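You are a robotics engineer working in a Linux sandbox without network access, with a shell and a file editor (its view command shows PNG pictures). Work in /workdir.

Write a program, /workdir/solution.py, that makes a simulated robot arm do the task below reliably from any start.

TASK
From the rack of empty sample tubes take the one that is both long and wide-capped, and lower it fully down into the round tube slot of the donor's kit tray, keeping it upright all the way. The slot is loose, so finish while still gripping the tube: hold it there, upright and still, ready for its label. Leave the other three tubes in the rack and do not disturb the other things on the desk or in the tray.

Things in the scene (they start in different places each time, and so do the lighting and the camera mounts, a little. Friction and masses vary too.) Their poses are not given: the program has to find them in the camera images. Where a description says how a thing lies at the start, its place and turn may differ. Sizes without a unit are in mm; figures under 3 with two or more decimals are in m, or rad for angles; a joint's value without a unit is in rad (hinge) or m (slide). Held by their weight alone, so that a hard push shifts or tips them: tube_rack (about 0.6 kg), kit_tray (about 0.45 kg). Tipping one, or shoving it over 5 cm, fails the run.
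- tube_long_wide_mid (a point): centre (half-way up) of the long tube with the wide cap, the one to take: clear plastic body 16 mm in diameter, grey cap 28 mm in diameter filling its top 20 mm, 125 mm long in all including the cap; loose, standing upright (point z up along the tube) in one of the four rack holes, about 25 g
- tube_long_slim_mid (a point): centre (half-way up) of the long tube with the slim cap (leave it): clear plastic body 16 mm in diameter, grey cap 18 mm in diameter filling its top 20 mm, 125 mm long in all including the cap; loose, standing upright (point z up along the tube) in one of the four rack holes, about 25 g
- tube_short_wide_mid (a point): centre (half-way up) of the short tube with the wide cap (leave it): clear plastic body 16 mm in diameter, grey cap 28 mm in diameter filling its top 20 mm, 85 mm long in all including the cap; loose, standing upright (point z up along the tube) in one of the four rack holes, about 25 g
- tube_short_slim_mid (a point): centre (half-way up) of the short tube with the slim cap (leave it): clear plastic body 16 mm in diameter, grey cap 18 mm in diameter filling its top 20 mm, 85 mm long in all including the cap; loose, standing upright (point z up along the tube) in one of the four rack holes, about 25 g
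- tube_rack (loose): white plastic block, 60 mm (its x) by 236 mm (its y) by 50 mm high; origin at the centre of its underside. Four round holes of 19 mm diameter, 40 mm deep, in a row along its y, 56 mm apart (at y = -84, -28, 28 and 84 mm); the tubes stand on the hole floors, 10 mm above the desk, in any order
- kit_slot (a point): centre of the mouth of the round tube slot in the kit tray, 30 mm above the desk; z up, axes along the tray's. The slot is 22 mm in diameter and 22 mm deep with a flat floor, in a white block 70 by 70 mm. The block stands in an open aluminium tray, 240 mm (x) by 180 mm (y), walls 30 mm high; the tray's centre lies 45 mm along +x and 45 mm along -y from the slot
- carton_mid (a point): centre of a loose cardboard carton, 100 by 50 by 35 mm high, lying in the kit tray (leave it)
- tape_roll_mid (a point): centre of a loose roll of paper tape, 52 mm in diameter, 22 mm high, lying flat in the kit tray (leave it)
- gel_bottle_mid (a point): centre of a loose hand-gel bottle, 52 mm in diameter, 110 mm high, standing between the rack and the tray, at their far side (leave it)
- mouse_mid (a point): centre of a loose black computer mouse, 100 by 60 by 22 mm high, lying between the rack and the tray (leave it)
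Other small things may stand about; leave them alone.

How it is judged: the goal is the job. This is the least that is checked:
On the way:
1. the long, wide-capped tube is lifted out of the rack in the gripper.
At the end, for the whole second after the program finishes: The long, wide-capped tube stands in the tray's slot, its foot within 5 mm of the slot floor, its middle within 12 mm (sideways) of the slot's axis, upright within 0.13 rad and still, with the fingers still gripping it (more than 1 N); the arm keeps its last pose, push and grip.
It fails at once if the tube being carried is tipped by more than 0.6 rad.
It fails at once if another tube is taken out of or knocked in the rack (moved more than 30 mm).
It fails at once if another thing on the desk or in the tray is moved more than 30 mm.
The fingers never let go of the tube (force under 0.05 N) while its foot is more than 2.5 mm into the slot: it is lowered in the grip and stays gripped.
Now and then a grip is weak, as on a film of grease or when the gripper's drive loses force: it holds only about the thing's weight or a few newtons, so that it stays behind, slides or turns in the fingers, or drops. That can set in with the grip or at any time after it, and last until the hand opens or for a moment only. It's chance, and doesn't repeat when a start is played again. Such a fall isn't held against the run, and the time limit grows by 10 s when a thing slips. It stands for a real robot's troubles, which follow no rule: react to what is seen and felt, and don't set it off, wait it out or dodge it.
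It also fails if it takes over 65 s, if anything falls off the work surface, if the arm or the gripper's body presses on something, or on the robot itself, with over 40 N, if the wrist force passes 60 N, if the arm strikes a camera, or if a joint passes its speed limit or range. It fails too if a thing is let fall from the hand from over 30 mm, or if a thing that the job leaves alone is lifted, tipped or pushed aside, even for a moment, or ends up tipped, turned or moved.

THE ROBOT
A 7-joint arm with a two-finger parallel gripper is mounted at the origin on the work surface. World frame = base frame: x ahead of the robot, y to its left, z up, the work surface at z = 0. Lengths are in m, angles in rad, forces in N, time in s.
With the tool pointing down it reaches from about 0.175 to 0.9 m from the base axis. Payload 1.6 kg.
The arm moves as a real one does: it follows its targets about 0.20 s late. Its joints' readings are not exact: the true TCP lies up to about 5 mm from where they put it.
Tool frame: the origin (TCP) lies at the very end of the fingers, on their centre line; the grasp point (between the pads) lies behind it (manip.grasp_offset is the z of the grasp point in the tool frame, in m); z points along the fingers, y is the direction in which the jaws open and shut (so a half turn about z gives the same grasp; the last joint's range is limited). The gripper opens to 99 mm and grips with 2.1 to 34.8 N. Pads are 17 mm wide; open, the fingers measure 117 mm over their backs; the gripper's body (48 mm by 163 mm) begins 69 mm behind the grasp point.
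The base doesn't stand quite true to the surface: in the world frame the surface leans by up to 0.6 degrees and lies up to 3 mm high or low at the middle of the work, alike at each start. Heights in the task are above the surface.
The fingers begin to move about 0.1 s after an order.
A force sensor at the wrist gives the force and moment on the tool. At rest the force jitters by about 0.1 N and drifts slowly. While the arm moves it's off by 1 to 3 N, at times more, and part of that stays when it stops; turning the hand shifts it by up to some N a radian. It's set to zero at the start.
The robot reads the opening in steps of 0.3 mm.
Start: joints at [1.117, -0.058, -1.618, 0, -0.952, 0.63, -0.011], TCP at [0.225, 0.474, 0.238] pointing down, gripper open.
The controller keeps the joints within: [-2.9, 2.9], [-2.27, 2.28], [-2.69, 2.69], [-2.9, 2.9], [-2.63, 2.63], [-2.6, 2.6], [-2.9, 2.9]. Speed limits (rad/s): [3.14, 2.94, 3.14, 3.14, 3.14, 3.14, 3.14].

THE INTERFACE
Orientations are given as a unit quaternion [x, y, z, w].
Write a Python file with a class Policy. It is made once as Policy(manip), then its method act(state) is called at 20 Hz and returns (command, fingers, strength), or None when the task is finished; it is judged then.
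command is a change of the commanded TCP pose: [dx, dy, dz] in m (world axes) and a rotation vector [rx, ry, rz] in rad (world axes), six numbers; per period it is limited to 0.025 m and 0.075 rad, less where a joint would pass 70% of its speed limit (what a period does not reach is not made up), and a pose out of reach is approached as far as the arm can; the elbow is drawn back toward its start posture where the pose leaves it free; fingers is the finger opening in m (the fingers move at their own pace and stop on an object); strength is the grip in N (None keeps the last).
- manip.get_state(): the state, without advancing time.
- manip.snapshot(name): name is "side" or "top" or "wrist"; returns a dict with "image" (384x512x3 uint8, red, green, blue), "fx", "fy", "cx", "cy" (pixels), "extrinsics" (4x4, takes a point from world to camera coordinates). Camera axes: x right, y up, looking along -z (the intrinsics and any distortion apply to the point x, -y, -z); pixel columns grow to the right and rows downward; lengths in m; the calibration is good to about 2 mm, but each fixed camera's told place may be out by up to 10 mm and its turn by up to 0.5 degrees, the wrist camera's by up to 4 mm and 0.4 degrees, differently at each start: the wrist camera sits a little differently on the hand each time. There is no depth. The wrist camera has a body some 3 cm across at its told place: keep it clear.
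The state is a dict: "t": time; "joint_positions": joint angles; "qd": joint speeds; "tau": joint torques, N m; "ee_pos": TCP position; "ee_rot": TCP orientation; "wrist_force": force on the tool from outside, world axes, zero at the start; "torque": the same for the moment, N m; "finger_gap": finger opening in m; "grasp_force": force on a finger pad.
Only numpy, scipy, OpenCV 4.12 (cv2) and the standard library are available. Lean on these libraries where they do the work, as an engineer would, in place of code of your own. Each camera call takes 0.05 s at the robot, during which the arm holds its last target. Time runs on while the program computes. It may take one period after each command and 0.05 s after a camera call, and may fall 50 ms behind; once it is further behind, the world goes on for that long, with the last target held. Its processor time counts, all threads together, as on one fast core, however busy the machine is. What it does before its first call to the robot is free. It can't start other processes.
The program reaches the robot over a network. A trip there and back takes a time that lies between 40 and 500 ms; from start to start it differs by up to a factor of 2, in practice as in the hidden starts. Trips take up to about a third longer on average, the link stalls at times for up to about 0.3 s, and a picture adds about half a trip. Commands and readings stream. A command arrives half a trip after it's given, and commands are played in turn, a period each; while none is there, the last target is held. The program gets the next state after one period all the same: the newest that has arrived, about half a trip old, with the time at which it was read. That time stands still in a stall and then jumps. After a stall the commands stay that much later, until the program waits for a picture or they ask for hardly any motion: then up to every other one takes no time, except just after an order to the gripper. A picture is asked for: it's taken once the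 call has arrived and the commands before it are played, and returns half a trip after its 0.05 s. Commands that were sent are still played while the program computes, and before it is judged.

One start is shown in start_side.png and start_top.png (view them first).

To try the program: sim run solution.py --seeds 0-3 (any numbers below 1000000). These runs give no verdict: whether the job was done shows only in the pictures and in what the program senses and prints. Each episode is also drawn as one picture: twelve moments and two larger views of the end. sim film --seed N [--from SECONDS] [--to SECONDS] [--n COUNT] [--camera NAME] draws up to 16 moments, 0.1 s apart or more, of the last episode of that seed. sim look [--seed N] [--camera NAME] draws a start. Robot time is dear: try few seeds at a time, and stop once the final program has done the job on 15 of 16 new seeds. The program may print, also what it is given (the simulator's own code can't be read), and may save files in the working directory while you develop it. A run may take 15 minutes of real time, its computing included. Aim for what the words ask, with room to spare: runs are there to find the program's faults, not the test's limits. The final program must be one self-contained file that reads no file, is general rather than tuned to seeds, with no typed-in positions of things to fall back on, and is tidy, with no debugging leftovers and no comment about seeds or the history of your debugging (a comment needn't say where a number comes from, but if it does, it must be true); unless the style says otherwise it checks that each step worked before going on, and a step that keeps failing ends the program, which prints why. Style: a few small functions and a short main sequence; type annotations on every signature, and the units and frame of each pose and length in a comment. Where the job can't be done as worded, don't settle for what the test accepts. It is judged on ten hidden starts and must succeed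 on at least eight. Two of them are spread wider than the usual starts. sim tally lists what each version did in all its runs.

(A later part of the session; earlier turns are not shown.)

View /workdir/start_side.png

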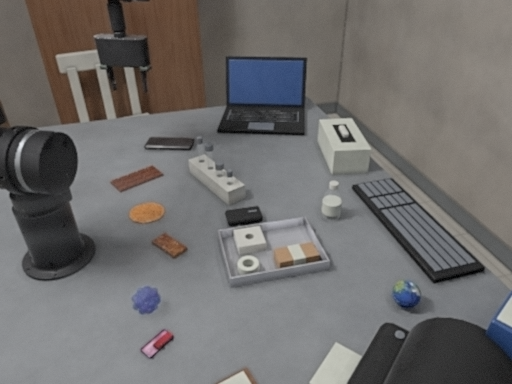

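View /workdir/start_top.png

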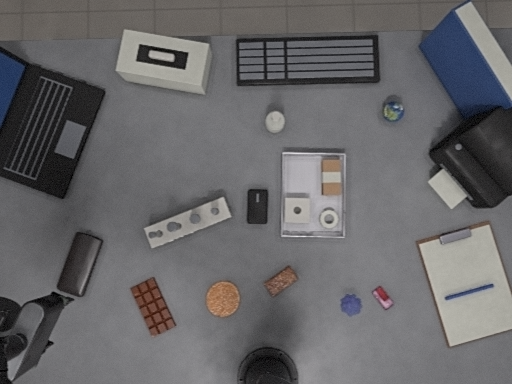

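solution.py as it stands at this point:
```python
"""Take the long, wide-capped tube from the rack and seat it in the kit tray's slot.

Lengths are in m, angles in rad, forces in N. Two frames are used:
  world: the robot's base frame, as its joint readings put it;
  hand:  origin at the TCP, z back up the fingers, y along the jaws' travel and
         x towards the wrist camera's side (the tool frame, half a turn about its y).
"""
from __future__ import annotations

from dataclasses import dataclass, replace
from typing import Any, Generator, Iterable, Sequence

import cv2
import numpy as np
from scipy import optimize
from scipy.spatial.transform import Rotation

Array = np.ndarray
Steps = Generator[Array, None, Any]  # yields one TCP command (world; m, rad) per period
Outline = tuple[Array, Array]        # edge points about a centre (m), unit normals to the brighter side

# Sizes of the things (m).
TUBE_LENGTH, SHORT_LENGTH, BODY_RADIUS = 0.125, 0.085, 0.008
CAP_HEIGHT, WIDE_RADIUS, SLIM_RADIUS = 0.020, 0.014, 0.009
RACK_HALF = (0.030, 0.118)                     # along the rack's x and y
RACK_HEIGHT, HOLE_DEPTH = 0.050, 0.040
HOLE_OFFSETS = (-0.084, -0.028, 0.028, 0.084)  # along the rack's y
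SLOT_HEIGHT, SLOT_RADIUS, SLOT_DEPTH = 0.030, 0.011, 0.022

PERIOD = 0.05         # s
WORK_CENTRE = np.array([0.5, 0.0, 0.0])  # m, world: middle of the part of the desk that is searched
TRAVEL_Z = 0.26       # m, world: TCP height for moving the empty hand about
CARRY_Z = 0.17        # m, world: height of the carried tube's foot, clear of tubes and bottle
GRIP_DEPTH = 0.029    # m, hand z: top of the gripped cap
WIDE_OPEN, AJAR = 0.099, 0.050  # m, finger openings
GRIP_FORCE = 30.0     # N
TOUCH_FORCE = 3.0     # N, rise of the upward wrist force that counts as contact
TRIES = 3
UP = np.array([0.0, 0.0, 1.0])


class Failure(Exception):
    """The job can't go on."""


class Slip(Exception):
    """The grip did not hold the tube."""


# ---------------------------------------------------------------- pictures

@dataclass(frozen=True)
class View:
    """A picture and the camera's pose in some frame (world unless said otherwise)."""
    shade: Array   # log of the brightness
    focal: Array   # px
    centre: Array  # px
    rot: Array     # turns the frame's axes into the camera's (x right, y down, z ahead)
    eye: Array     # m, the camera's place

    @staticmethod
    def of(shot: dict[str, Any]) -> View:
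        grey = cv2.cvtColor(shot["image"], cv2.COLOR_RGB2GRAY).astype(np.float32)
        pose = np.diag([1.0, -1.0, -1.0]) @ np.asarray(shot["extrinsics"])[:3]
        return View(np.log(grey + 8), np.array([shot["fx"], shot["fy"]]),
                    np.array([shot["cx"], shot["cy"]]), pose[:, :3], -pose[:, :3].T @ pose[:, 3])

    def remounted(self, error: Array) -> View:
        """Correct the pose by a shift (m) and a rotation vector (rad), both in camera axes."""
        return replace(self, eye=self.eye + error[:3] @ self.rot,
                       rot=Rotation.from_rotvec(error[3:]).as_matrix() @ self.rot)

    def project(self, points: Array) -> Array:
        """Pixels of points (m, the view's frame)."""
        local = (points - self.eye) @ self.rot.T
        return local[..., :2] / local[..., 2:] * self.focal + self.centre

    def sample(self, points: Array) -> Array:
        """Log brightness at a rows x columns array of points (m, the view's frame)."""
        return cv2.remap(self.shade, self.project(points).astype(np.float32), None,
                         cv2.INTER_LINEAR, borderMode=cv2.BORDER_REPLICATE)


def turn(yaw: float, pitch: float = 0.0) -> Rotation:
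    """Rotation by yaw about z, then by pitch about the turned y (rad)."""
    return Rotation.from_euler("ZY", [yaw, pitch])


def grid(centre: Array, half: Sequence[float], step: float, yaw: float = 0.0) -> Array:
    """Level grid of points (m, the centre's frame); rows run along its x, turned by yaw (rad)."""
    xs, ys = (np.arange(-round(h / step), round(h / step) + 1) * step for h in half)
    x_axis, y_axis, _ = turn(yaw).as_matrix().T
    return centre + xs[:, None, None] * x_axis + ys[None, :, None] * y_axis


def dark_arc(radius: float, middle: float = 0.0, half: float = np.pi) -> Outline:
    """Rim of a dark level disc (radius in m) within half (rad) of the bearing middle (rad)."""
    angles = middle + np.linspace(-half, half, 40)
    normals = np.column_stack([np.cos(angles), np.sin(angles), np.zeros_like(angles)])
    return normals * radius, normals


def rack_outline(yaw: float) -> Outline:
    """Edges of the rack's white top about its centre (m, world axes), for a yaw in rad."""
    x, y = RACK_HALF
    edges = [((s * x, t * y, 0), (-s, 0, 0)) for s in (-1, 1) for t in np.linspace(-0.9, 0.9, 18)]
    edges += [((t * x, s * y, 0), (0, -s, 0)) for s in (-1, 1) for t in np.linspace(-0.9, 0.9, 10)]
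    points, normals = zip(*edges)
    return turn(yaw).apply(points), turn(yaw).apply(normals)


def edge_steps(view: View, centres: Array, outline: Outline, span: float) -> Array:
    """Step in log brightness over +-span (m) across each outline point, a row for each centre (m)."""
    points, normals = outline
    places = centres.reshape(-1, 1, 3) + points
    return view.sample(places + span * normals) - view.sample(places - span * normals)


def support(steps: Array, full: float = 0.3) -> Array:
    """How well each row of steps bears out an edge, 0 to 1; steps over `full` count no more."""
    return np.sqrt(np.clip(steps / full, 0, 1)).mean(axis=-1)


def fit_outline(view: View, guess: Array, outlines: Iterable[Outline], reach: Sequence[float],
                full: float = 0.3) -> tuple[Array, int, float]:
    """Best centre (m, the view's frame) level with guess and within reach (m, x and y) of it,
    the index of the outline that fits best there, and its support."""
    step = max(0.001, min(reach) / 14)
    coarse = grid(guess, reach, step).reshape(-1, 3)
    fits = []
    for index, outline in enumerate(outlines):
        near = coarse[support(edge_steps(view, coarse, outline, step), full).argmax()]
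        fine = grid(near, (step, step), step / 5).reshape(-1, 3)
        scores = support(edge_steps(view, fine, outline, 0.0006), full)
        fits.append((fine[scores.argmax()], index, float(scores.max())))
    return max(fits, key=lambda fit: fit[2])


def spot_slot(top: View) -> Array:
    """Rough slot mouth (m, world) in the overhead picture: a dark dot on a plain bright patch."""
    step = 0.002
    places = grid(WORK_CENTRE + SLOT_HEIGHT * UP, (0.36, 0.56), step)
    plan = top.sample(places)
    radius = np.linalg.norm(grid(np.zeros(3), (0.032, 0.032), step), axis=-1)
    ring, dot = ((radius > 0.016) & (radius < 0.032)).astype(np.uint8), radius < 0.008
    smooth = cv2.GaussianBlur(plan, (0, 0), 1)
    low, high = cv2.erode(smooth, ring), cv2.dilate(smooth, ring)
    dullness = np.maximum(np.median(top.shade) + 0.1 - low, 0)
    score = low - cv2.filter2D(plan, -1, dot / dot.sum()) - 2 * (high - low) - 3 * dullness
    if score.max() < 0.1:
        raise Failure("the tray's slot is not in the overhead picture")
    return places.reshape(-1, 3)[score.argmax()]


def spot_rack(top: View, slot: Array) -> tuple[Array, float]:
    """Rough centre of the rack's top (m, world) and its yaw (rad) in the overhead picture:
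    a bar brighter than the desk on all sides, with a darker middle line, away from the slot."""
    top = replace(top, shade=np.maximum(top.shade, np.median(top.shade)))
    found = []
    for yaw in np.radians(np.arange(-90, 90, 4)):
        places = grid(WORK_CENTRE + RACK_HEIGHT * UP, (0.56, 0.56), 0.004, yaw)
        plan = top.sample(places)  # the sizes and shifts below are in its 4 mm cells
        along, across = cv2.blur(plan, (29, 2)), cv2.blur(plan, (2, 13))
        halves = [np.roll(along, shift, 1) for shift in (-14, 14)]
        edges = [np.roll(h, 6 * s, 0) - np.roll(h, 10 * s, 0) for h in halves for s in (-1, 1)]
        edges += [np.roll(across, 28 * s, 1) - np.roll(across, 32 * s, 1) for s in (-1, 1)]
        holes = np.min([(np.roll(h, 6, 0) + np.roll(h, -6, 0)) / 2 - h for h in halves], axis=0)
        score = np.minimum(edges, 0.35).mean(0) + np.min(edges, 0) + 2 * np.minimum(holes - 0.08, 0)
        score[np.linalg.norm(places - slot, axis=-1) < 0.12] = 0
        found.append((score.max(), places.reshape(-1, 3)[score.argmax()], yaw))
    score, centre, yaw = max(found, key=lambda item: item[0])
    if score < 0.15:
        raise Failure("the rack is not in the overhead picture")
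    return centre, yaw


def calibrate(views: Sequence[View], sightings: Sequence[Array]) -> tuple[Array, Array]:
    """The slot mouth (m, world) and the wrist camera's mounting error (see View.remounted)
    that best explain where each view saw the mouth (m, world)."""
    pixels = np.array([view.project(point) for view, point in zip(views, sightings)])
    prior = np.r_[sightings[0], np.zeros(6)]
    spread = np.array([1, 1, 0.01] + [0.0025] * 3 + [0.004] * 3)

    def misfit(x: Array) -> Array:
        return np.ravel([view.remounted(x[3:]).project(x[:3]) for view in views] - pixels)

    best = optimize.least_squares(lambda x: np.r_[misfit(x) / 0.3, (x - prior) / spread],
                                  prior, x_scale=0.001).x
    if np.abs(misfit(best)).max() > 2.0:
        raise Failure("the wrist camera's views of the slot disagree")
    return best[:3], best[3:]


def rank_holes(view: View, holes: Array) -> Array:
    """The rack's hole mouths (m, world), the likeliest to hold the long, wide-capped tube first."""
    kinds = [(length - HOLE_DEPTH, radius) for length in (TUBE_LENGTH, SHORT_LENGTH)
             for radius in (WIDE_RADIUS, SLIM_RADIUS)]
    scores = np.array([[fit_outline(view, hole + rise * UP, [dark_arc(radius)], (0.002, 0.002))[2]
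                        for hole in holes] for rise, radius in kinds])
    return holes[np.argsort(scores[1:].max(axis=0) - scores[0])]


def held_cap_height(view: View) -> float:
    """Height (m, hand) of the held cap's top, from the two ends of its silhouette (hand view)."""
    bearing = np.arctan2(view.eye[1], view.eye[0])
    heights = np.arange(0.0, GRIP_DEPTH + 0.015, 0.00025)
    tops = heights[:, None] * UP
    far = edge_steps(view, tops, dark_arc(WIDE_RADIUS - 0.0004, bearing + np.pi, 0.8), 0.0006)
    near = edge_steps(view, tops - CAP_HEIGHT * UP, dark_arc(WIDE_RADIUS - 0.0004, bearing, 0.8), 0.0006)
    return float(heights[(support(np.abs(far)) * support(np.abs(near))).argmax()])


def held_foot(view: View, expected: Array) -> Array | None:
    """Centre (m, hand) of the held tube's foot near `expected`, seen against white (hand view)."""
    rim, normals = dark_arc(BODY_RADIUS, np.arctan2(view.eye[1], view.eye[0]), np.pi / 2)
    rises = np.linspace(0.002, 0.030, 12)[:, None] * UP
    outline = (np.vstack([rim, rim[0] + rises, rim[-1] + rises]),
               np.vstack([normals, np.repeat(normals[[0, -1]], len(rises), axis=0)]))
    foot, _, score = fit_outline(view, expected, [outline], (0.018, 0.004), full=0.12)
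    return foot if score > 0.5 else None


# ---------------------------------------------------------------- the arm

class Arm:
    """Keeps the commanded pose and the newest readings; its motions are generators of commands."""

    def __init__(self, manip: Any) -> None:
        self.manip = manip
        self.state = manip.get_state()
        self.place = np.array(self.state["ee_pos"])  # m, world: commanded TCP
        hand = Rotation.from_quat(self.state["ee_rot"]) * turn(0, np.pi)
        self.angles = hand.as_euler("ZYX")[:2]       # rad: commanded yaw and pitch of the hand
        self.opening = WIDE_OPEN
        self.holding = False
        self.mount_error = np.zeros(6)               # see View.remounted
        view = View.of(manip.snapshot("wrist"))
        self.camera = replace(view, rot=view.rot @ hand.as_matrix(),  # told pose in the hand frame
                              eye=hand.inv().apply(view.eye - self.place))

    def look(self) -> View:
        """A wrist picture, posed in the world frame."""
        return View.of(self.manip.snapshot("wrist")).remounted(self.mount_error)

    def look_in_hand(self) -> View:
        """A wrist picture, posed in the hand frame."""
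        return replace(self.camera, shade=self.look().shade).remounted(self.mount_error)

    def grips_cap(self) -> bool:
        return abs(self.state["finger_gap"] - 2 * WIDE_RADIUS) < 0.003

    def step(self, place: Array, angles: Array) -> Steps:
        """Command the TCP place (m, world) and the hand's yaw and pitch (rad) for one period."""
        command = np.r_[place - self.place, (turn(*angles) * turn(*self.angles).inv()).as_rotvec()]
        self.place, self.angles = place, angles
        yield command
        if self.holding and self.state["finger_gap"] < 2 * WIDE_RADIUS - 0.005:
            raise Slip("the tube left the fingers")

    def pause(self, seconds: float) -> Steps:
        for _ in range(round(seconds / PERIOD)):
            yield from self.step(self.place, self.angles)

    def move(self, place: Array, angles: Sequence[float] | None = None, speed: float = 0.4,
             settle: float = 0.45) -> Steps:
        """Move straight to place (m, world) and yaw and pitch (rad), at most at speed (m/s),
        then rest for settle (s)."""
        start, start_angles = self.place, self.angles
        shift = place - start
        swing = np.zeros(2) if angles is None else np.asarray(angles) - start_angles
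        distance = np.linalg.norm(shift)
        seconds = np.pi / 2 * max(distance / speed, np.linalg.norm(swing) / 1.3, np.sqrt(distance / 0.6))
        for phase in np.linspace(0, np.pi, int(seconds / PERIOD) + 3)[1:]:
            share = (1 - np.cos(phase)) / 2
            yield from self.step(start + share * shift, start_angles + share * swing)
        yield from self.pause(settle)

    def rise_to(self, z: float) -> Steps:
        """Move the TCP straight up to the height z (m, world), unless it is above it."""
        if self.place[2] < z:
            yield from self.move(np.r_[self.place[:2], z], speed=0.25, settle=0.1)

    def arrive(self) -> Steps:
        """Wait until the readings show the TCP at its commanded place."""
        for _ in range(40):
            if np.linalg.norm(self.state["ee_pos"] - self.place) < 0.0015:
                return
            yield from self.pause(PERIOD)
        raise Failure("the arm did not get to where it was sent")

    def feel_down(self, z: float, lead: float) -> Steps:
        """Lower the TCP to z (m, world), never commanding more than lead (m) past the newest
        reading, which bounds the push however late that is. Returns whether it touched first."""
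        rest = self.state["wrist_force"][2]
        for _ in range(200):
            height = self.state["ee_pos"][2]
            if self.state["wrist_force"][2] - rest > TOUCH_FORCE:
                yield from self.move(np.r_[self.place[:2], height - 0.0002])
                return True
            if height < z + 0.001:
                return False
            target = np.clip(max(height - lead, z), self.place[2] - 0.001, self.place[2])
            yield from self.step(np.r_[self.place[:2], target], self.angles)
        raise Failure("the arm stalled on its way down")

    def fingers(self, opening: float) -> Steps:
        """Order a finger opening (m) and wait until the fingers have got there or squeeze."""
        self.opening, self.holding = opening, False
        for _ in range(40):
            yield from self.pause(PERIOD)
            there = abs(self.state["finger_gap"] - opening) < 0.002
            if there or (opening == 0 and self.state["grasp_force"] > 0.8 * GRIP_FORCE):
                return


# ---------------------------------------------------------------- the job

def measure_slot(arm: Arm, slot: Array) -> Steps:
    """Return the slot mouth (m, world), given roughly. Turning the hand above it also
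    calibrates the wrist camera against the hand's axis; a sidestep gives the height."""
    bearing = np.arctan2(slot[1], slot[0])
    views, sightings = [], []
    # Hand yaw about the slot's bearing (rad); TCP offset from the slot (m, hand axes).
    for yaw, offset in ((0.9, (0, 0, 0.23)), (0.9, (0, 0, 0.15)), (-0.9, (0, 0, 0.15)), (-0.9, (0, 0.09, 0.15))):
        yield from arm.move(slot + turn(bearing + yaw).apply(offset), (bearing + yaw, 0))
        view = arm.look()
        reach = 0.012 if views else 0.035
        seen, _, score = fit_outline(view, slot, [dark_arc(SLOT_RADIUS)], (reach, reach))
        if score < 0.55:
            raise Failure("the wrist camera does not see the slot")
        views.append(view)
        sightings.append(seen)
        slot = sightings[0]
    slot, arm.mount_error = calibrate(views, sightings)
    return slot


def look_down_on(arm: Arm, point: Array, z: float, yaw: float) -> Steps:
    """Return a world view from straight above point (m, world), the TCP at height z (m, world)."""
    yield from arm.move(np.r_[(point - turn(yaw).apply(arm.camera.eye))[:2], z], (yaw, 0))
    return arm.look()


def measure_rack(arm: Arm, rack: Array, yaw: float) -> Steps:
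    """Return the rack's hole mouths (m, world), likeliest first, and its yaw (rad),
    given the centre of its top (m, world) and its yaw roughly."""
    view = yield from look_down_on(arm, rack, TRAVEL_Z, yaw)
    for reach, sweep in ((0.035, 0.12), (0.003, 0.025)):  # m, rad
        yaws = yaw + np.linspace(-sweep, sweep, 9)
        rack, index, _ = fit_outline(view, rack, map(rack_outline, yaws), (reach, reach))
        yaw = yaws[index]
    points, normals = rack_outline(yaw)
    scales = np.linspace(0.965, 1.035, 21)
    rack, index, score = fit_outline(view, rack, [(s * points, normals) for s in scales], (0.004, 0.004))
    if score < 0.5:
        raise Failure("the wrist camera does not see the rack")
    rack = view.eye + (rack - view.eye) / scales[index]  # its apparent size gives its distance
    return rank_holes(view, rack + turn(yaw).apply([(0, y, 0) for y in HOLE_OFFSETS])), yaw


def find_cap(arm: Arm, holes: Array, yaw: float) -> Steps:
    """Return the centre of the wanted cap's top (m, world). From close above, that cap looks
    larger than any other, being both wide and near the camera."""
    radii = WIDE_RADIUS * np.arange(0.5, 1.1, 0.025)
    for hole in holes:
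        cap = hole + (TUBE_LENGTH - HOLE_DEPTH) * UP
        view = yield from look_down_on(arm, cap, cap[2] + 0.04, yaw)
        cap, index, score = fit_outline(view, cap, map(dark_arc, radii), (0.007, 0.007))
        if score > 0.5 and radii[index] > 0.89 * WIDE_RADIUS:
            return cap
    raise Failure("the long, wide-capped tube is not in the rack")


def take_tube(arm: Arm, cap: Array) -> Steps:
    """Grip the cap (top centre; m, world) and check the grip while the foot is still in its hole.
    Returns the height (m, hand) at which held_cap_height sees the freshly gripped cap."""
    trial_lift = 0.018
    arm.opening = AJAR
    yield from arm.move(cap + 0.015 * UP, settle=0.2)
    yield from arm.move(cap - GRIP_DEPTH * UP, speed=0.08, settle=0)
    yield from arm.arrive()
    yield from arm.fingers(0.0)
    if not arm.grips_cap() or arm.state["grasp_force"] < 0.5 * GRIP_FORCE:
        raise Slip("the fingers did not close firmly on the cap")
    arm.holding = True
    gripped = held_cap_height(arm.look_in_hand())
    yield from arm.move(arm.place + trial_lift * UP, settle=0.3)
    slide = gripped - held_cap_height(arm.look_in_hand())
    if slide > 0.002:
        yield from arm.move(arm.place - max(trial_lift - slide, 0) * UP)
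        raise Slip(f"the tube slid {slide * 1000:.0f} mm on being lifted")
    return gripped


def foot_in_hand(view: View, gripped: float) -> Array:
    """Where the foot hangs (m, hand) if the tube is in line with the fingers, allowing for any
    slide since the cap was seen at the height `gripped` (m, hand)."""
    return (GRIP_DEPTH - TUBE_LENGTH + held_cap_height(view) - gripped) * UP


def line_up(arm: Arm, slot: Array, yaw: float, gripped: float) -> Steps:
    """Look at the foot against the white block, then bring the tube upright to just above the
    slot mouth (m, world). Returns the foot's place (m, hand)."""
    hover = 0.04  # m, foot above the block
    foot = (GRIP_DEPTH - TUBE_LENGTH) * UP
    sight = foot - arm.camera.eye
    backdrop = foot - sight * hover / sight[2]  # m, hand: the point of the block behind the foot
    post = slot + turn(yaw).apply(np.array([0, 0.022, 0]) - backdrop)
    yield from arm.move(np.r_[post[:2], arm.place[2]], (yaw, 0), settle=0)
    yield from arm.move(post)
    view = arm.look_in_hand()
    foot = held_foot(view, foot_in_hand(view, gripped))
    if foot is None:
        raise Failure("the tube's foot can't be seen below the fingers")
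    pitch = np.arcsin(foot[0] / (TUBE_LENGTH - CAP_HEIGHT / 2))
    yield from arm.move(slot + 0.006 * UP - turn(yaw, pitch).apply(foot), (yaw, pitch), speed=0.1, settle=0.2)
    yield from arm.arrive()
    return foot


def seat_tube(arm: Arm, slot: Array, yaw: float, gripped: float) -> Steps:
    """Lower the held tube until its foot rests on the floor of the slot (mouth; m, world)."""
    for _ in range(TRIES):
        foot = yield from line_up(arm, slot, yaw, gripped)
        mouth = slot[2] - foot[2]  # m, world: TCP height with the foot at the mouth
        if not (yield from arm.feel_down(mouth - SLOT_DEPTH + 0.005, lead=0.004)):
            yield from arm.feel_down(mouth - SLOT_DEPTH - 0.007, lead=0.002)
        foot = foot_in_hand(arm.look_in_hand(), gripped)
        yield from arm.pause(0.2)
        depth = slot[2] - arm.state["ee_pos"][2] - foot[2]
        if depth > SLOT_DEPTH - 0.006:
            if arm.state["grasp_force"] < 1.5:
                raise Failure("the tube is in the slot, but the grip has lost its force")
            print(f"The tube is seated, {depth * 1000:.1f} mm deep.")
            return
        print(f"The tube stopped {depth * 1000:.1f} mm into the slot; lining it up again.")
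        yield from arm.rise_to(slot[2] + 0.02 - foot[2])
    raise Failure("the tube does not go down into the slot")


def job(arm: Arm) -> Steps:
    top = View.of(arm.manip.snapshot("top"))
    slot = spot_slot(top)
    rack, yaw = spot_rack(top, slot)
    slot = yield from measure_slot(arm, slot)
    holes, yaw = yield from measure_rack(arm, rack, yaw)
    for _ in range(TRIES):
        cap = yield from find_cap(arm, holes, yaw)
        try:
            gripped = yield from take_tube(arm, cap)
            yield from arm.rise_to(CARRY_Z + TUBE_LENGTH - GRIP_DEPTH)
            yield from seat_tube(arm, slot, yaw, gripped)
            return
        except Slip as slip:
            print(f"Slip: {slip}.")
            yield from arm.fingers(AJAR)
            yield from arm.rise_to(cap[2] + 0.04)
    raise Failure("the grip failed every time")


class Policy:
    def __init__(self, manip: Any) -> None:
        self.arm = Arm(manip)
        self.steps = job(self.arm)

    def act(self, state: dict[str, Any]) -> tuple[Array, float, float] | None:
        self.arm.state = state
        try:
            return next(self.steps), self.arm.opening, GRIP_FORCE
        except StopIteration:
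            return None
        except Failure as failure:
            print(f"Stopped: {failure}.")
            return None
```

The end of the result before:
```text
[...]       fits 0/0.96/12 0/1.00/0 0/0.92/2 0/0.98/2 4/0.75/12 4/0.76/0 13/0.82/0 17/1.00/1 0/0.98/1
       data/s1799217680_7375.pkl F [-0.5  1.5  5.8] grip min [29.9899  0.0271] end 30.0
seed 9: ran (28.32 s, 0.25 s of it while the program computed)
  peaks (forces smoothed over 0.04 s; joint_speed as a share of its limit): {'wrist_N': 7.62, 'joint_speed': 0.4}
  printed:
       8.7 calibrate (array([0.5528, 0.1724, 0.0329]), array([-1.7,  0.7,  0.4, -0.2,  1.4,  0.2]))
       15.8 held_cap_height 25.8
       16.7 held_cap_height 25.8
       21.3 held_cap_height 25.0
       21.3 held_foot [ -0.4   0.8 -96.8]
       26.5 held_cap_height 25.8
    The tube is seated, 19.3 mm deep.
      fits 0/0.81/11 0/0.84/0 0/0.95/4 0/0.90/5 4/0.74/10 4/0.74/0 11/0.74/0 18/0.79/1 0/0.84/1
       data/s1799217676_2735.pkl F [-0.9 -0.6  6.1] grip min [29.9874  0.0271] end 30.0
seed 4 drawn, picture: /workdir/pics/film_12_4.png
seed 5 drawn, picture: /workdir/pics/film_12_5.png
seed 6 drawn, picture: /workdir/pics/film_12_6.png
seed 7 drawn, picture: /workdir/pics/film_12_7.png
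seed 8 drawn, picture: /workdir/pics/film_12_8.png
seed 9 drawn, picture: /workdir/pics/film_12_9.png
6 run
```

```bash
cd /workdir; cat > hand.py <<'E'
from solution import *
import pickle,sys
def views(f):
    d=pickle.load(open(f,'rb')); ks=[k for k in d if 't=' in k]
    for k in ks:
        st=d[k]['st']
        if st['finger_gap']<.035:
            yield k,d[k],replace(View.of(d[k]),rot=d['cam'][0],eye=d['cam'][1]).remounted(d['mount'])
if __name__=='__main__':
    rows=[]
    for f in sys.argv[1:]:
        r=[]
        for k,sh,v in views(f):
            im=cv2.convertScaleAbs(cv2.resize(sh['image'][140:360,230:380,::-1],None,fx=2,fy=2,interpolation=cv2.INTER_CUBIC),alpha=1.3)
            cv2.putText(im,f[-8:-4]+' '+k,(3,14),0,.5,(0,255,255)); r.append(im)
        rows.append(r)
    n=max(map(len,rows)); rows=[np.hstack(r+[im*0]*(n-len(r))) for r in rows]
    if n<=4:
        if len(rows)%2: rows.append(rows[0]*0)
        rows=[np.hstack(rows[i:i+2]) for i in range(0,len(rows),2)]
    cv2.imwrite('m.png',np.vstack(rows))
E
python hand.py data/s*
```

View /workdir/m.png

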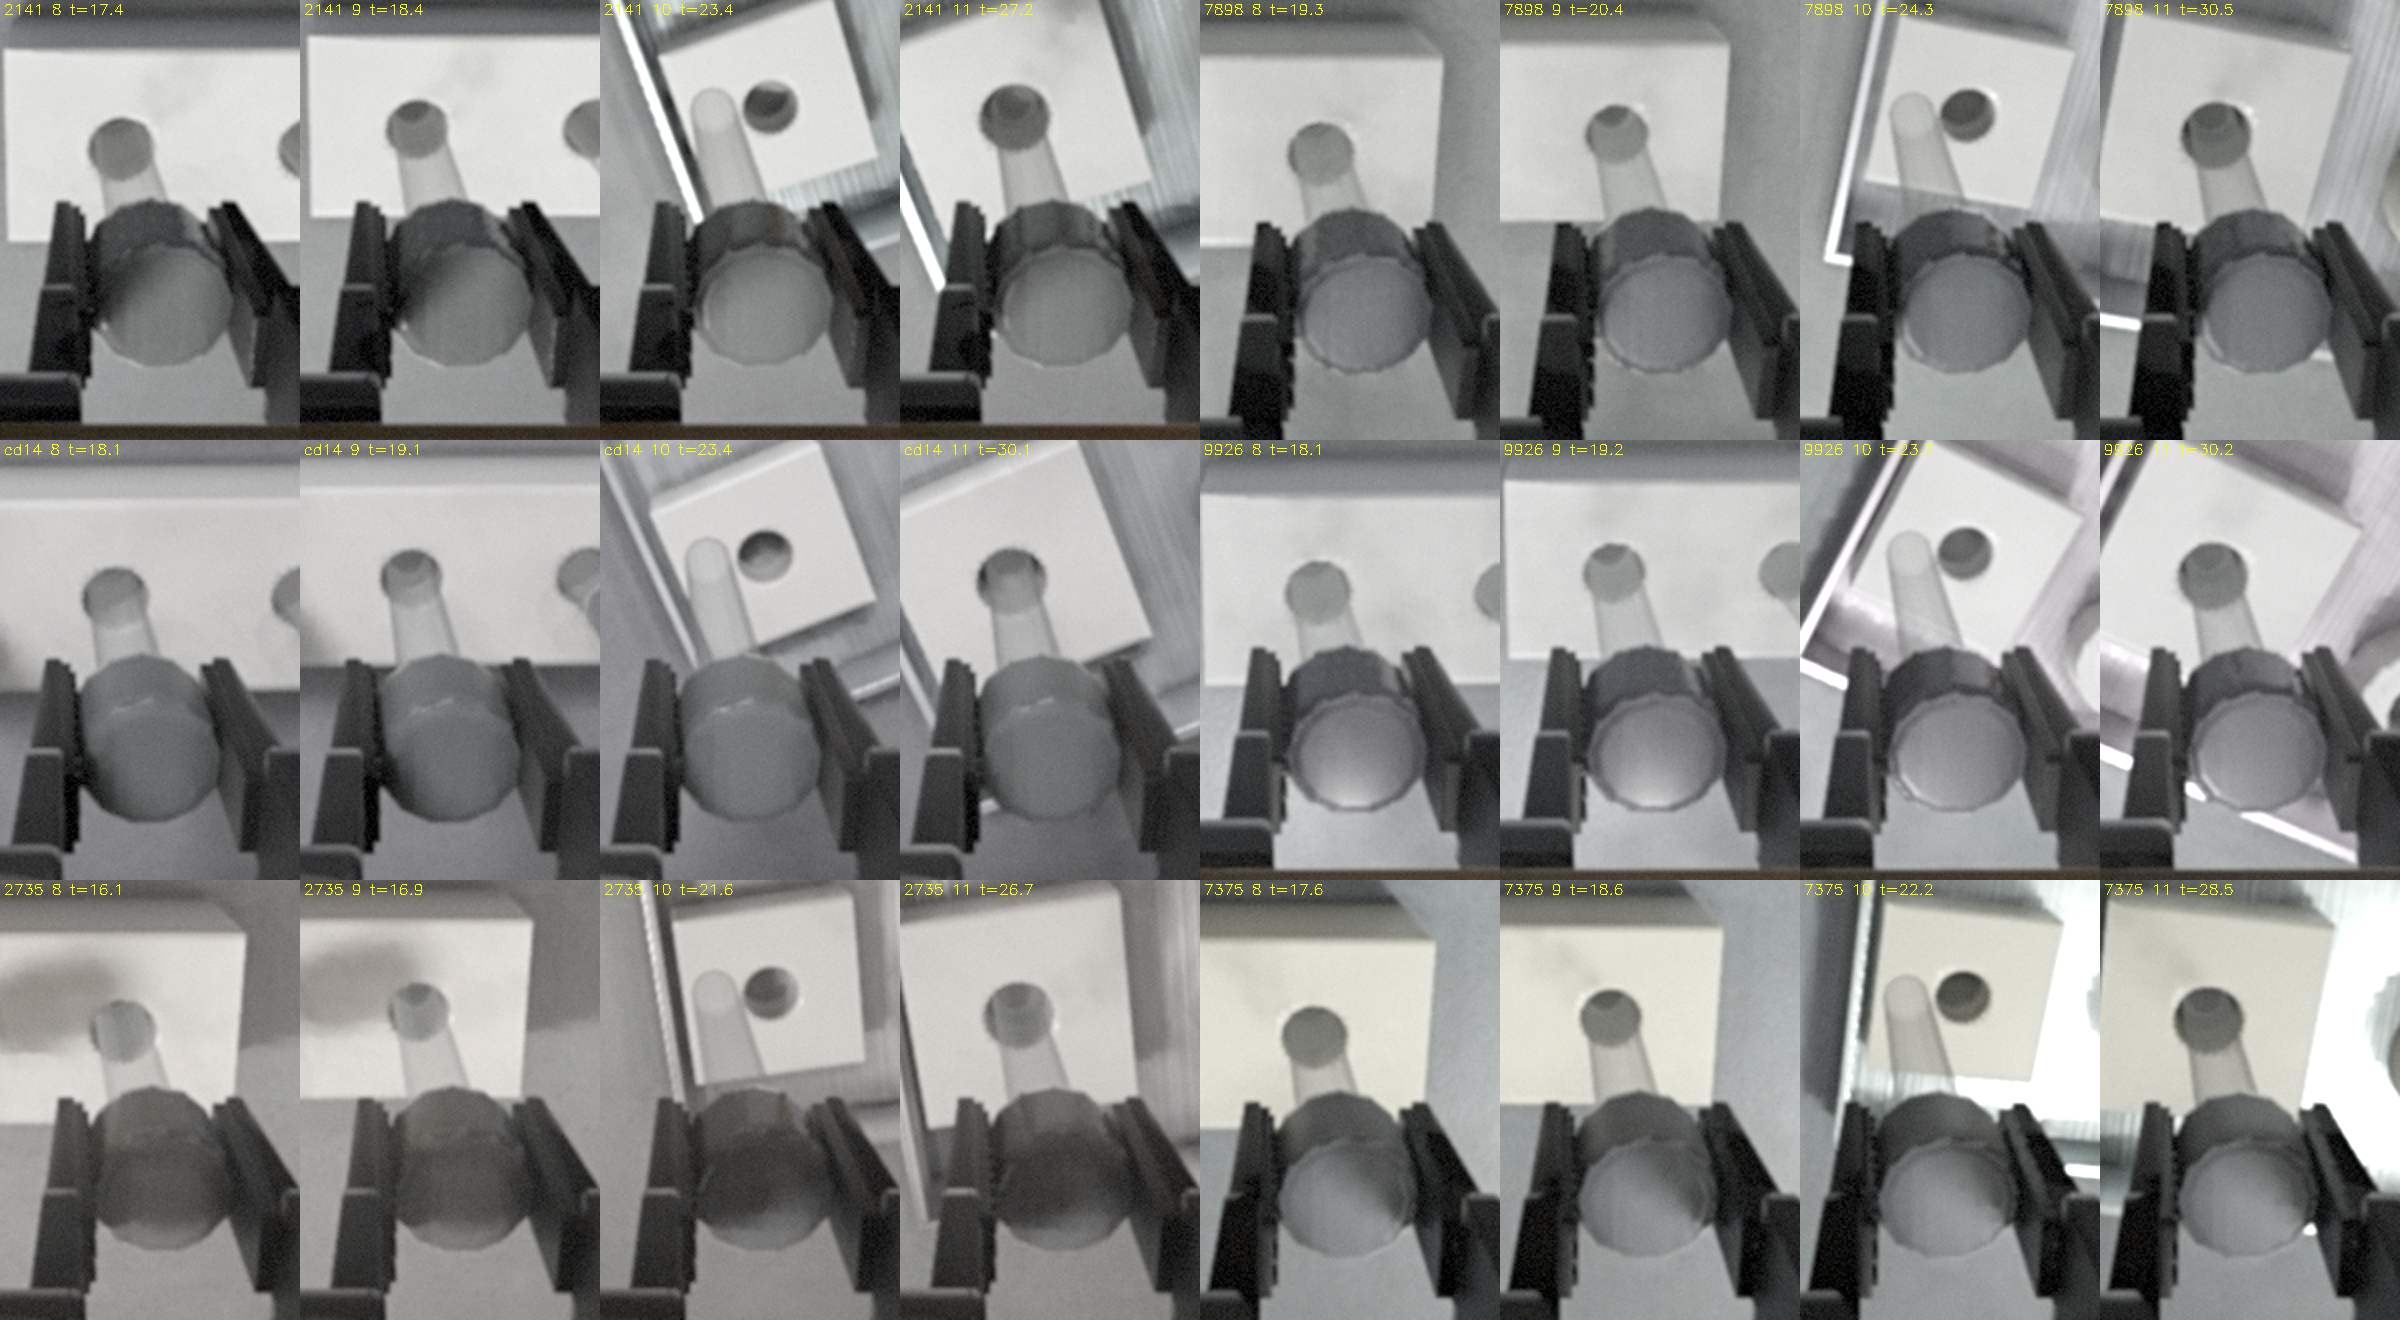

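```bash
cd /workdir; cat > t4.py <<'E'
from hand import *
import glob
H=np.arange(0.0,.044,.00025); tiles=[]
for f in sorted(glob.glob('data/s*')):
    for k,sh,v in views(f):
        b=np.arctan2(v.eye[1],v.eye[0]); tops=H[:,None]*UP
        far=support(np.abs(edge_steps(v,tops,dark_arc(.0136,b+np.pi,.7),.0006)),.4)
        near=support(edge_steps(v,tops-.02*UP,dark_arc(.0136,b,.7),.0006),.8)
        im=np.full((130,360,3),255,np.uint8)
        for y,c in((far,(255,0,0)),(near,(0,0,255))): cv2.polylines(im,[np.c_[H*8000,125-y*110].astype(np.int32)],False,c)
        cv2.putText(im,f'{f[-8:-4]} {H[near.argmax()]*1e3:.1f} {H[far.argmax()]*1e3:.1f}',(3,14),0,.5,0); cv2.line(im,(232,0),(232,130),(0,160,0)); tiles.append(im)
cv2.imwrite('m.png',np.vstack([np.hstack(tiles[i:i+4]) for i in range(0,len(tiles),4)]))
E
python t4.py
```

View /workdir/m.png

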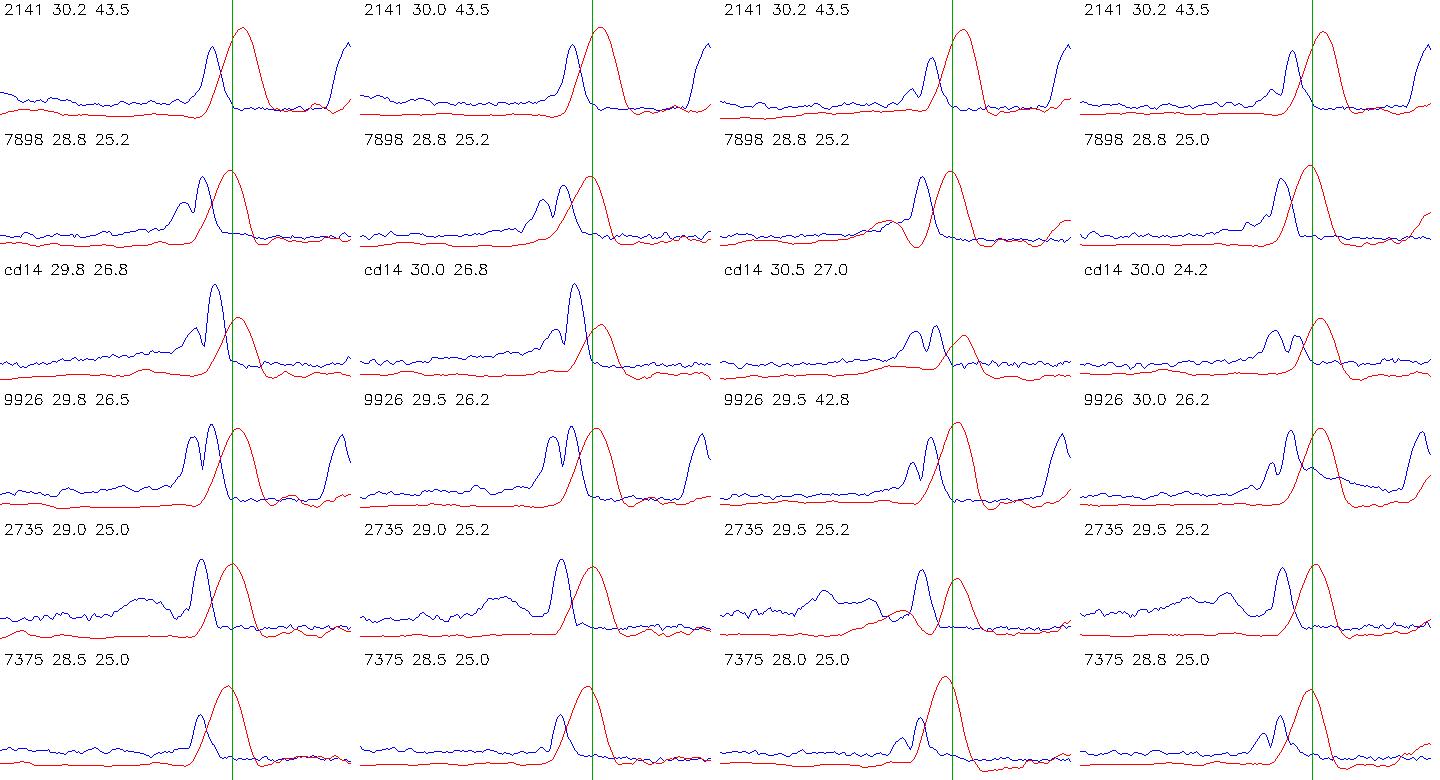

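```bash
cd /workdir; python - <<'E'
s=open('solution.py').read()
a=s.index('def held_cap_height'); b=s.index('def held_foot')
s=s[:a]+'''def held_cap_height(view: View) -> float:
    """Height (m, hand) of the held cap's top (hand view). It is read off the cap's lower rim,
    dark against what lies below; the far side of the bevelled top breaks ties."""
    bearing, radius, bevel = np.arctan2(view.eye[1], view.eye[0]), WIDE_RADIUS - 0.0004, 0.0035
    heights = np.arange(0.0, GRIP_DEPTH + 0.010, 0.00025)
    tops = heights[:, None] * UP
    near = edge_steps(view, tops - CAP_HEIGHT * UP, dark_arc(radius, bearing, 0.7), 0.0006)
    far = edge_steps(view, tops - bevel * UP, dark_arc(radius, bearing + np.pi, 0.7), 0.0012)
    return float(heights[(support(near, 0.8) * (1 + support(np.abs(far)))).argmax()])


'''+s[b:]
s=s.replace('''            height = self.state["ee_pos"][2]
            if self.state["wrist_force"][2] - rest > TOUCH_FORCE:
                yield from self.move(np.r_[self.place[:2], height - 0.0002])
                return True
''','''            if self.state["wrist_force"][2] - rest > TOUCH_FORCE:
                yield from self.pause(0.3)  # a real contact lasts
                if self.state["wrist_force"][2] - rest > TOUCH_FORCE:
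                    yield from self.move(np.r_[self.place[:2], self.state["ee_pos"][2] + 0.0002])
                    return True
            height = self.state["ee_pos"][2]
''')
s=s.replace("SLOT_DEPTH - 0.006:","SLOT_DEPTH - 0.007:")
open('solution.py','w').write(s)
E
python - <<'E'
from hand import *
import glob
for f in sorted(glob.glob('data/s*')): print([round(held_cap_height(v)*1e3,1) for _,_,v in views(f)])
E
mkdir old; mv data/s* old/; cat solution.py rec_tail.py > dev.py; sim run dev.py --seeds 10-19 | grep -v drawn
```

```text
[30.2, 30.0, 30.2, 30.2]
[28.8, 28.8, 28.8, 28.8]
[29.8, 30.0, 30.5, 30.2]
[30.0, 30.0, 29.8, 30.0]
[29.0, 29.0, 29.5, 29.2]
[28.5, 28.5, 28.2, 28.8]
seed 10: ran (30.07 s, 0.79 s of it while the program computed)
  peaks (forces smoothed over 0.04 s; joint_speed as a share of its limit): {'wrist_N': 10.48, 'joint_speed': 0.4}
  printed:
       10.4 calibrate (array([ 0.4058, -0.245 ,  0.0262]), array([ 2. , -1. , -0.6, -3.2, -2.6, -1.1]))
       17.1 held_cap_height 29.2
       18.0 held_cap_height 29.2
       22.4 held_cap_height 30.2
       22.4 held_foot [  0.   1. -95.]
       28.1 held_cap_height 29.5
    The tube is seated, 20.3 mm deep.
      fits 0/0.86/2 0/0.91/1 0/0.95/6 0/0.96/7 5/0.85/4 3/0.87/0 11/0.89/0 17/1.00/1 0/0.86/1
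       data/s1799217813_f5bb.pkl F [ 0.3 -0.4  2. ] grip min [29.9845  0.0271] end 30.0
seed 11: ran (32.44 s, 0.77 s of it while the program computed)
  peaks (forces smoothed over 0.04 s; joint_speed as a share of its limit): {'wrist_N': 10.65, 'joint_speed': 0.4}
  printed:
       10.8 calibrate (array([ 0.4345, -0.1704,  0.0274]), array([-2.1, -1.9, -0.8, -3.5,  1.2,  1.3]))
       18.2 held_cap_height 29.0
       19.3 held_cap_height 29.0
       23.5 held_cap_height 29.0
       23.5 held_foot [ -0.8   0.6 -96. ]
       30.3 held_cap_height 29.0
    The tube is seated, 20.1 mm deep.
      fits 0/0.95/9 0/1.00/1 0/0.92/5 0/0.99/6 3/0.77/6 4/0.77/0 12/0.81/0 18/0.96/1 0/0.89/1
       data/s1799217820_39a4.pkl F [0.1 0.1 1.9] grip min [29.9989  0.0271] end 30.0
seed 12: ran (30.19 s, 0.82 s of it while the program computed)
  peaks (forces smoothed over 0.04 s; joint_speed as a share of its limit): {'wrist_N': 8.37, 'joint_speed': 0.4}
  printed:
       8.8 calibrate (array([0.5023, 0.3758, 0.0355]), array([-0.5,  0.9,  0.6,  1. , -3.1, -0.6]))
       16.4 held_cap_height 29.2
       17.4 held_cap_height 29.2
       22.4 held_cap_height 29.0
       22.4 held_foot [ -0.8   0.8 -96.2]
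       28.2 held_cap_height 29.2
    The tube is seated, 19.7 mm deep.
      fits 0/0.94/6 0/0.95/1 0/0.91/1 0/0.95/2 5/0.71/5 6/0.76/0 12/0.77/0 18/0.99/2 0/0.94/1
       data/s1799217811_49ee.pkl F [-0.9 -0.3  5.6] grip min [29.9768  0.0271] end 30.0
seed 13: ran (31.87 s, 1.98 s of it while the program computed)
  peaks (forces smoothed over 0.04 s; joint_speed as a share of its limit): {'wrist_N': 9.47, 'joint_speed': 0.4}
  printed:
       10.6 calibrate (array([0.5235, 0.2215, 0.0344]), array([-2. ,  0.6,  0.5,  0.8,  2.4,  1.8]))
       17.9 held_cap_height 28.8
       18.9 held_cap_height 28.8
       23.3 held_cap_height 29.2
       23.3 held_foot [  0.    1.  -95.5]
       29.8 held_cap_height 29.0
    The tube is seated, 20.1 mm deep.
      fits 0/0.82/14 0/0.85/0 0/0.89/5 0/0.84/6 4/0.69/14 4/0.69/0 12/0.71/1 18/0.98/1 0/0.87/1
       data/s1799217814_ce2b.pkl F [ 0.5 -0.4  4.9] grip min [29.9767  0.0271] end 30.0
seed 14: ran (27.99 s, 0.47 s of it while the program computed)
  peaks (forces smoothed over 0.04 s; joint_speed as a share of its limit): {'wrist_N': 9.59, 'joint_speed': 0.47}
  printed:
       8.4 calibrate (array([0.4219, 0.1716, 0.0321]), array([-0.9, -1.4, -0.3, -0.4, -0.7, -0.7]))
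       15.4 held_cap_height 29.2
       16.2 held_cap_height 29.5
       20.6 held_cap_height 29.5
       20.6 held_foot [  0.    1.  -95.8]
       26.1 held_cap_height 29.5
    The tube is seated, 19.4 mm deep.
      fits 0/0.88/9 0/0.91/0 0/0.82/3 0/0.80/3 4/0.77/6 5/0.78/0 11/0.79/0 18/0.98/2 0/0.91/1
       data/s1799217858_d1a8.pkl F [0.1 0.1 1.9] grip min [29.9709  0.0271] end 30.0
seed 15: ran (30.92 s, 0.58 s of it while the program computed)
  peaks (forces smoothed over 0.04 s; joint_speed as a share of its limit): {'wrist_N': 9.13, 'joint_speed': 0.4}
  printed:
       10.4 calibrate (array([ 0.6301, -0.0999,  0.0302]), array([ 2.6,  0.3,  0.1, -3.4, -2.9, -1.3]))
       17.7 held_cap_height 28.2
       18.6 held_cap_height 28.2
       22.8 held_cap_height 28.5
       22.8 held_foot [ -0.4   1.  -95.8]
       28.9 held_cap_height 28.5
    The tube is seated, 18.3 mm deep.
      fits 0/0.80/6 0/0.88/1 0/0.84/6 0/0.81/6 3/0.67/6 4/0.67/4 15/0.84/2 18/0.99/1 0/0.96/1
       data/s1799217867_fc94.pkl F [-0.4  0.1  5.6] grip min [29.9842  0.0271] end 30.0
seed 16: ran (33.21 s, 1.09 s of it while the program computed)
  peaks (forces smoothed over 0.04 s; joint_speed as a share of its limit): {'wrist_N': 8.73, 'joint_speed': 0.4}
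  printed:
       10.0 calibrate (array([0.5638, 0.3086, 0.0353]), array([ 0.3, -1.7, -0.2, -1.9,  0.6,  0.8]))
       18.1 held_cap_height 31.0
       19.1 held_cap_height 31.0
       23.5 held_cap_height 31.2
       23.5 held_foot [ -1.    0.6 -95.8]
       31.1 held_cap_height 31.2
    The tube is seated, 22.6 mm deep.
      fits 0/0.91/8 0/0.94/0 0/0.86/6 0/0.90/5 5/0.75/12 5/0.76/0 11/0.78/0 19/0.97/1 0/0.93/1
       data/s1799217872_2c6c.pkl F [-1.  -0.6  5.3] grip min [29.9825  0.0271] end 30.0
seed 17: ran (28.11 s, 0.74 s of it while the program computed)
  peaks (forces smoothed over 0.04 s; joint_speed as a share of its limit): {'wrist_N': 9.72, 'joint_speed': 0.4}
  printed:
       9.9 calibrate (array([ 0.4852, -0.1107,  0.0315]), array([ 0.4,  2.6,  0.9, -0.7,  1.4,  4.8]))
       16.4 held_cap_height 28.5
       17.3 held_cap_height 28.5
       20.6 held_cap_height 28.8
       20.6 held_foot [ -0.2   1.  -95.8]
       26.2 held_cap_height 28.5
    The tube is seated, 19.7 mm deep.
      fits 0/0.87/13 0/0.90/1 0/1.00/3 0/0.98/3 5/0.69/9 4/0.69/0 14/0.78/1 18/0.97/1 0/0.88/1
       data/s1799217870_280b.pkl F [0.6 0.1 2.8] grip min [29.9856  0.0271] end 30.0
seed 18: ran (28.52 s, 0.67 s of it while the program computed)
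  peaks (forces smoothed over 0.04 s; joint_speed as a share of its limit): {'wrist_N': 10.06, 'joint_speed': 0.4}
  printed:
       8.6 calibrate (array([0.4518, 0.2205, 0.0339]), array([-1. , -2. , -0.4, -1.1, -0.5,  1.6]))
       15.7 held_cap_height 28.8
       16.7 held_cap_height 29.0
       21.2 held_cap_height 28.5
       21.2 held_foot [ -0.8   1.  -96.2]
       26.6 held_cap_height 28.5
    The tube is seated, 19.5 mm deep.
      fits 0/0.91/6 0/0.93/0 0/0.97/6 0/0.96/5 3/0.79/4 6/0.87/0 12/0.89/0 18/0.94/1 0/0.95/1
       data/s1799217917_0272.pkl F [0.1 0.1 2.7] grip min [29.9625  0.0271] end 30.0
seed 19: ran (31.22 s, 0.61 s of it while the program computed)
  peaks (forces smoothed over 0.04 s; joint_speed as a share of its limit): {'wrist_N': 9.44, 'joint_speed': 0.4}
  printed:
       9.6 calibrate (array([0.5723, 0.1824, 0.0319]), array([ 1.4, -0.2,  0.1,  0.3, -1. ,  3. ]))
       17.2 held_cap_height 29.0
       18.2 held_cap_height 29.0
       22.7 held_cap_height 29.2
       22.7 held_foot [ -0.6   0.8 -95.8]
       29.1 held_cap_height 29.2
    The tube is seated, 19.9 mm deep.
      fits 0/0.94/14 0/0.99/0 0/0.91/3 0/0.93/2 3/0.88/15 4/0.88/0 10/0.88/0 18/1.00/1 0/0.95/1
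       data/s1799217930_c1ff.pkl F [-1.  -0.8  5.5] grip min [29.9822  0.0271] end 30.0
10 run
```

```bash
cd /workdir; python - <<'E'
s=open('solution.py').read()
def rep(a,b):
    global s
    assert s.count(a)==1,a
    s=s.replace(a,b)
rep("GRIP_DEPTH = 0.029 ","GRIP_DEPTH = 0.033 ")
rep("CARRY_Z = 0.17        #","CARRY_Z = 0.175       #")
rep("(0.018, 0.004), full","(0.024, 0.004), full")
rep('''        self.place = np.array(self.state["ee_pos"])  # m, world: commanded TCP
        hand = Rotation.from_quat(self.state["ee_rot"]) * turn(0, np.pi)
        self.angles = hand.as_euler("ZYX")[:2]       # rad: commanded yaw and pitch of the hand
        self.opening = WIDE_OPEN
        self.holding = False
        self.mount_error = np.zeros(6)               # see View.remounted
        view = View.of(manip.snapshot("wrist"))
''','''        self.place, self.angles = self.reading()  # the commanded pose
        self.opening = WIDE_OPEN                  # m, the commanded finger opening
        self.holding = False                      # whether every step checks for the tube
        self.mount_error = np.zeros(6)            # see View.remounted
        view, hand = View.of(manip.snapshot("wrist")), turn(*self.angles)
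''')
rep('''    def look(self)''','''    def reading(self) -> tuple[Array, Array]:
        """The TCP's place (m, world) and the hand's yaw and pitch (rad, world) as last read."""
        hand = Rotation.from_quat(self.state["ee_rot"]) * turn(0, np.pi)
        return np.array(self.state["ee_pos"]), hand.as_euler("ZYX")[:2]

    def look(self)''')
a=s.index('    def arrive'); b=s.index('    def feel_down')
s=s[:a]+'''    def arrive(self) -> Steps:
        """Wait until the readings show the commanded pose, making up for any motion that the
        controller has cut short."""
        goal, goal_angles = self.place, self.angles
        for _ in range(TRIES):
            for _ in range(30):
                place, angles = self.reading()
                if np.linalg.norm(place - goal) < 0.001 and np.abs(angles - goal_angles).max() < 0.01:
                    return
                yield from self.pause(PERIOD)
            if np.linalg.norm(self.state["wrist_force"]) > 3 * TOUCH_FORCE:
                raise Failure("something is in the hand's way")
            self.place, self.angles = self.reading()
            yield from self.move(goal, goal_angles, speed=0.1)
        raise Failure("the arm does not get to where it is sent")

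'''+s[b:]
rep('''    yield from arm.move(cap + 0.015 * UP, settle=0.2)
''','''    yield from arm.move(cap + 0.015 * UP, settle=0)
    yield from arm.arrive()
''')
rep('''    yield from arm.move(slot + 0.006 * UP - turn(yaw, pitch).apply(foot), (yaw, pitch), speed=0.1, settle=0.2)
''','''    tcp = slot - turn(yaw, pitch).apply(foot)  # m, world: with the foot at the mouth
    yield from arm.move(np.r_[tcp[:2], arm.place[2]], (yaw, pitch), settle=0.1)
    yield from arm.move(tcp + 0.007 * UP, speed=0.08, settle=0)
''')
open('solution.py','w').write(s)
E
cat > inject_tail.py <<'E'
MODE=None
_P2=Policy
_tt=take_tube; _lu=line_up; _ph={'n':0,'lu':0}
def take_tube(arm,cap):
    _ph['n']+=1
    if MODE=='turn':
        yield from arm.move(cap+.015*UP); yield from arm.arrive()
        yaw=arm.angles[0]
        yield from arm.move(arm.place,(yaw,.12)); cap=cap-turn(yaw).apply([.023*.12,0,0])
    r=yield from _tt(arm,cap); _ph['taken']=len(_REC['log']); return r
def line_up(*a):
    r=yield from _lu(*a); _ph['lu']+=1; _ph.setdefault('lined',len(_REC['log']))
    if MODE=='miss' and _ph['lu']==1:
        yield from a[0].move(a[0].place+[.007,0,0])
    return r
class Policy(_P2):
    def act(s,st):
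        r=super().act(st)
        if r is None: return r
        c,g,f=r; n=len(_REC['log'])
        if MODE=='stay' and _ph['n']==1 and s.arm.holding: g=.029
        if MODE=='slide' and n-_ph.get('taken',1e9)==50: g=.0275
        if MODE=='inslot' and 0<=n-_ph.get('lined',1e9)<=2: g=.0285
        return c,g,f
E
i=20; for m in stay slide turn miss inslot; do cat solution.py rec_tail.py > inj_$m.py; sed "s/^MODE=None/MODE='$m'/" inject_tail.py >> inj_$m.py; echo == $m; sim run inj_$m.py --seeds $i; i=$((i+1)); done
```

```text
== stay
seed 20: ran (41.59 s, 0.38 s of it while the program computed)
  peaks (forces smoothed over 0.04 s; joint_speed as a share of its limit): {'wrist_N': 9.56, 'joint_speed': 0.4}
  printed:
       9.0 calibrate (array([0.4189, 0.2194, 0.0322]), array([-0.3,  0.4,  0.2, -3. , -0.8, -1.2]))
       17.9 held_cap_height 34.0
       18.9 held_cap_height 16.2
    Slip: the tube slid 18 mm on being lifted.
       25.9 held_cap_height 34.0
       27.0 held_cap_height 34.0
       32.2 held_cap_height 34.0
       32.2 held_foot [ -0.4   0.6 -92. ]
       39.5 held_cap_height 34.0
    The tube is seated, 19.9 mm deep.
      fits 0/0.92/8 0/0.94/1 0/0.93/2 0/0.97/1 3/0.80/14 6/0.88/0 10/0.88/0 18/1.00/2 18/1.00/1 0/0.92/1
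       data/s1799218113_8864.pkl F [-0.2  0.7  2.6] grip min [0.     0.0271] end 30.0
seed 20 drawn, picture: /workdir/pics/film_23_20.png
1 run
== slide
seed 21: ran (31.24 s, 0.25 s of it while the program computed)
  peaks (forces smoothed over 0.04 s; joint_speed as a share of its limit): {'wrist_N': 11.21, 'joint_speed': 0.4}
  printed:
       9.7 calibrate (array([ 0.4118, -0.0891,  0.0308]), array([-0.7,  1.9,  0.6, -0.5,  0.6,  0.9]))
       17.0 held_cap_height 34.2
       18.0 held_cap_height 34.0
       21.8 held_cap_height 34.2
       21.8 held_foot [ -0.8   0.8 -92. ]
       29.2 held_cap_height 34.2
    The tube is seated, 22.0 mm deep.
      fits 0/0.82/10 0/0.86/0 0/0.89/3 0/0.87/3 4/0.66/17 3/0.69/0 12/0.73/1 19/0.98/0 0/0.87/1
       data/s1799218186_bfed.pkl F [ 0.2 -0.6  3.2] grip min [10.3739  0.0271] end 30.0
seed 21 drawn, picture: /workdir/pics/film_24_21.png
1 run
== turn
seed 22: ran (33.82 s, 0.4 s of it while the program computed)
  peaks (forces smoothed over 0.04 s; joint_speed as a share of its limit): {'wrist_N': 9.89, 'joint_speed': 0.4}
  printed:
       8.8 calibrate (array([0.5253, 0.2741, 0.0314]), array([-1. , -0.3, -0. , -0.8, -0.3, -0.1]))
       18.3 held_cap_height 32.8
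       19.3 held_cap_height 32.8
       23.8 held_cap_height 33.0
       23.8 held_foot [ 12.2   0.8 -91.8]
       31.8 held_cap_height 39.0
    The tube is seated, 19.5 mm deep.
      fits 0/0.84/4 0/0.87/0 0/0.88/2 0/0.83/2 4/0.92/6 3/0.92/0 10/0.92/0 18/0.99/1 0/0.89/12
       data/s1799218275_3b05.pkl F [-0.7 -0.9  5.9] grip min [7.8025 0.0264] end 30.0
seed 22 drawn, picture: /workdir/pics/film_25_22.png
1 run
== miss
seed 23: ran (38.05 s, 0.28 s of it while the program computed)
  peaks (forces smoothed over 0.04 s; joint_speed as a share of its limit): {'wrist_N': 15.53, 'joint_speed': 0.39}
  printed:
       10.0 calibrate (array([ 0.5175, -0.1717,  0.0311]), array([-1.1, -0.5, -0.1, -2.9,  0.4,  2. ]))
       17.3 held_cap_height 33.5
       18.3 held_cap_height 33.5
       22.4 held_cap_height 34.0
       22.4 held_foot [ -1.    0.8 -91.5]
       27.4 held_cap_height 38.8
    The tube stopped -2.4 mm into the slot; lining it up again.
       29.6 held_cap_height 38.5
       29.6 held_foot [ -2.6   1.  -87. ]
       36.1 held_cap_height 38.5
    The tube is seated, 19.7 mm deep.
      fits 0/0.84/6 0/0.87/0 0/0.87/3 0/0.84/4 3/0.68/12 6/0.72/0 15/0.86/2 18/0.98/1 0/0.92/1 0/0.86/3
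       data/s1799218377_3f65.pkl F [-0.3 -0.3  2.4] grip min [11.5379  0.0268] end 30.0
seed 23 drawn, picture: /workdir/pics/film_26_23.png
1 run
== inslot
seed 24: ran (26.5 s, 0.46 s of it while the program computed)
  peaks (forces smoothed over 0.04 s; joint_speed as a share of its limit): {'wrist_N': 16.2, 'joint_speed': 0.4}
  printed:
       8.7 calibrate (array([0.4582, 0.1595, 0.0298]), array([ 2.1,  3.5,  1.1, -0.3, -4.1, -1.6]))
       16.0 held_cap_height 33.0
       16.9 held_cap_height 32.8
       20.7 held_cap_height 33.2
       20.7 held_foot [  0.    0.8 -91.8]
       24.5 held_cap_height 11.0
    The tube is seated, 20.0 mm deep.
      fits 0/0.82/5 0/0.87/1 0/0.90/8 0/0.83/9 6/0.81/11 2/0.86/0 10/0.86/0 18/0.98/1 0/0.97/1
       data/s1799218442_f165.pkl F [0.1 0.9 4. ] grip min [0.     0.0268] end 30.0
seed 24 drawn, picture: /workdir/pics/film_27_24.png
1 run
```

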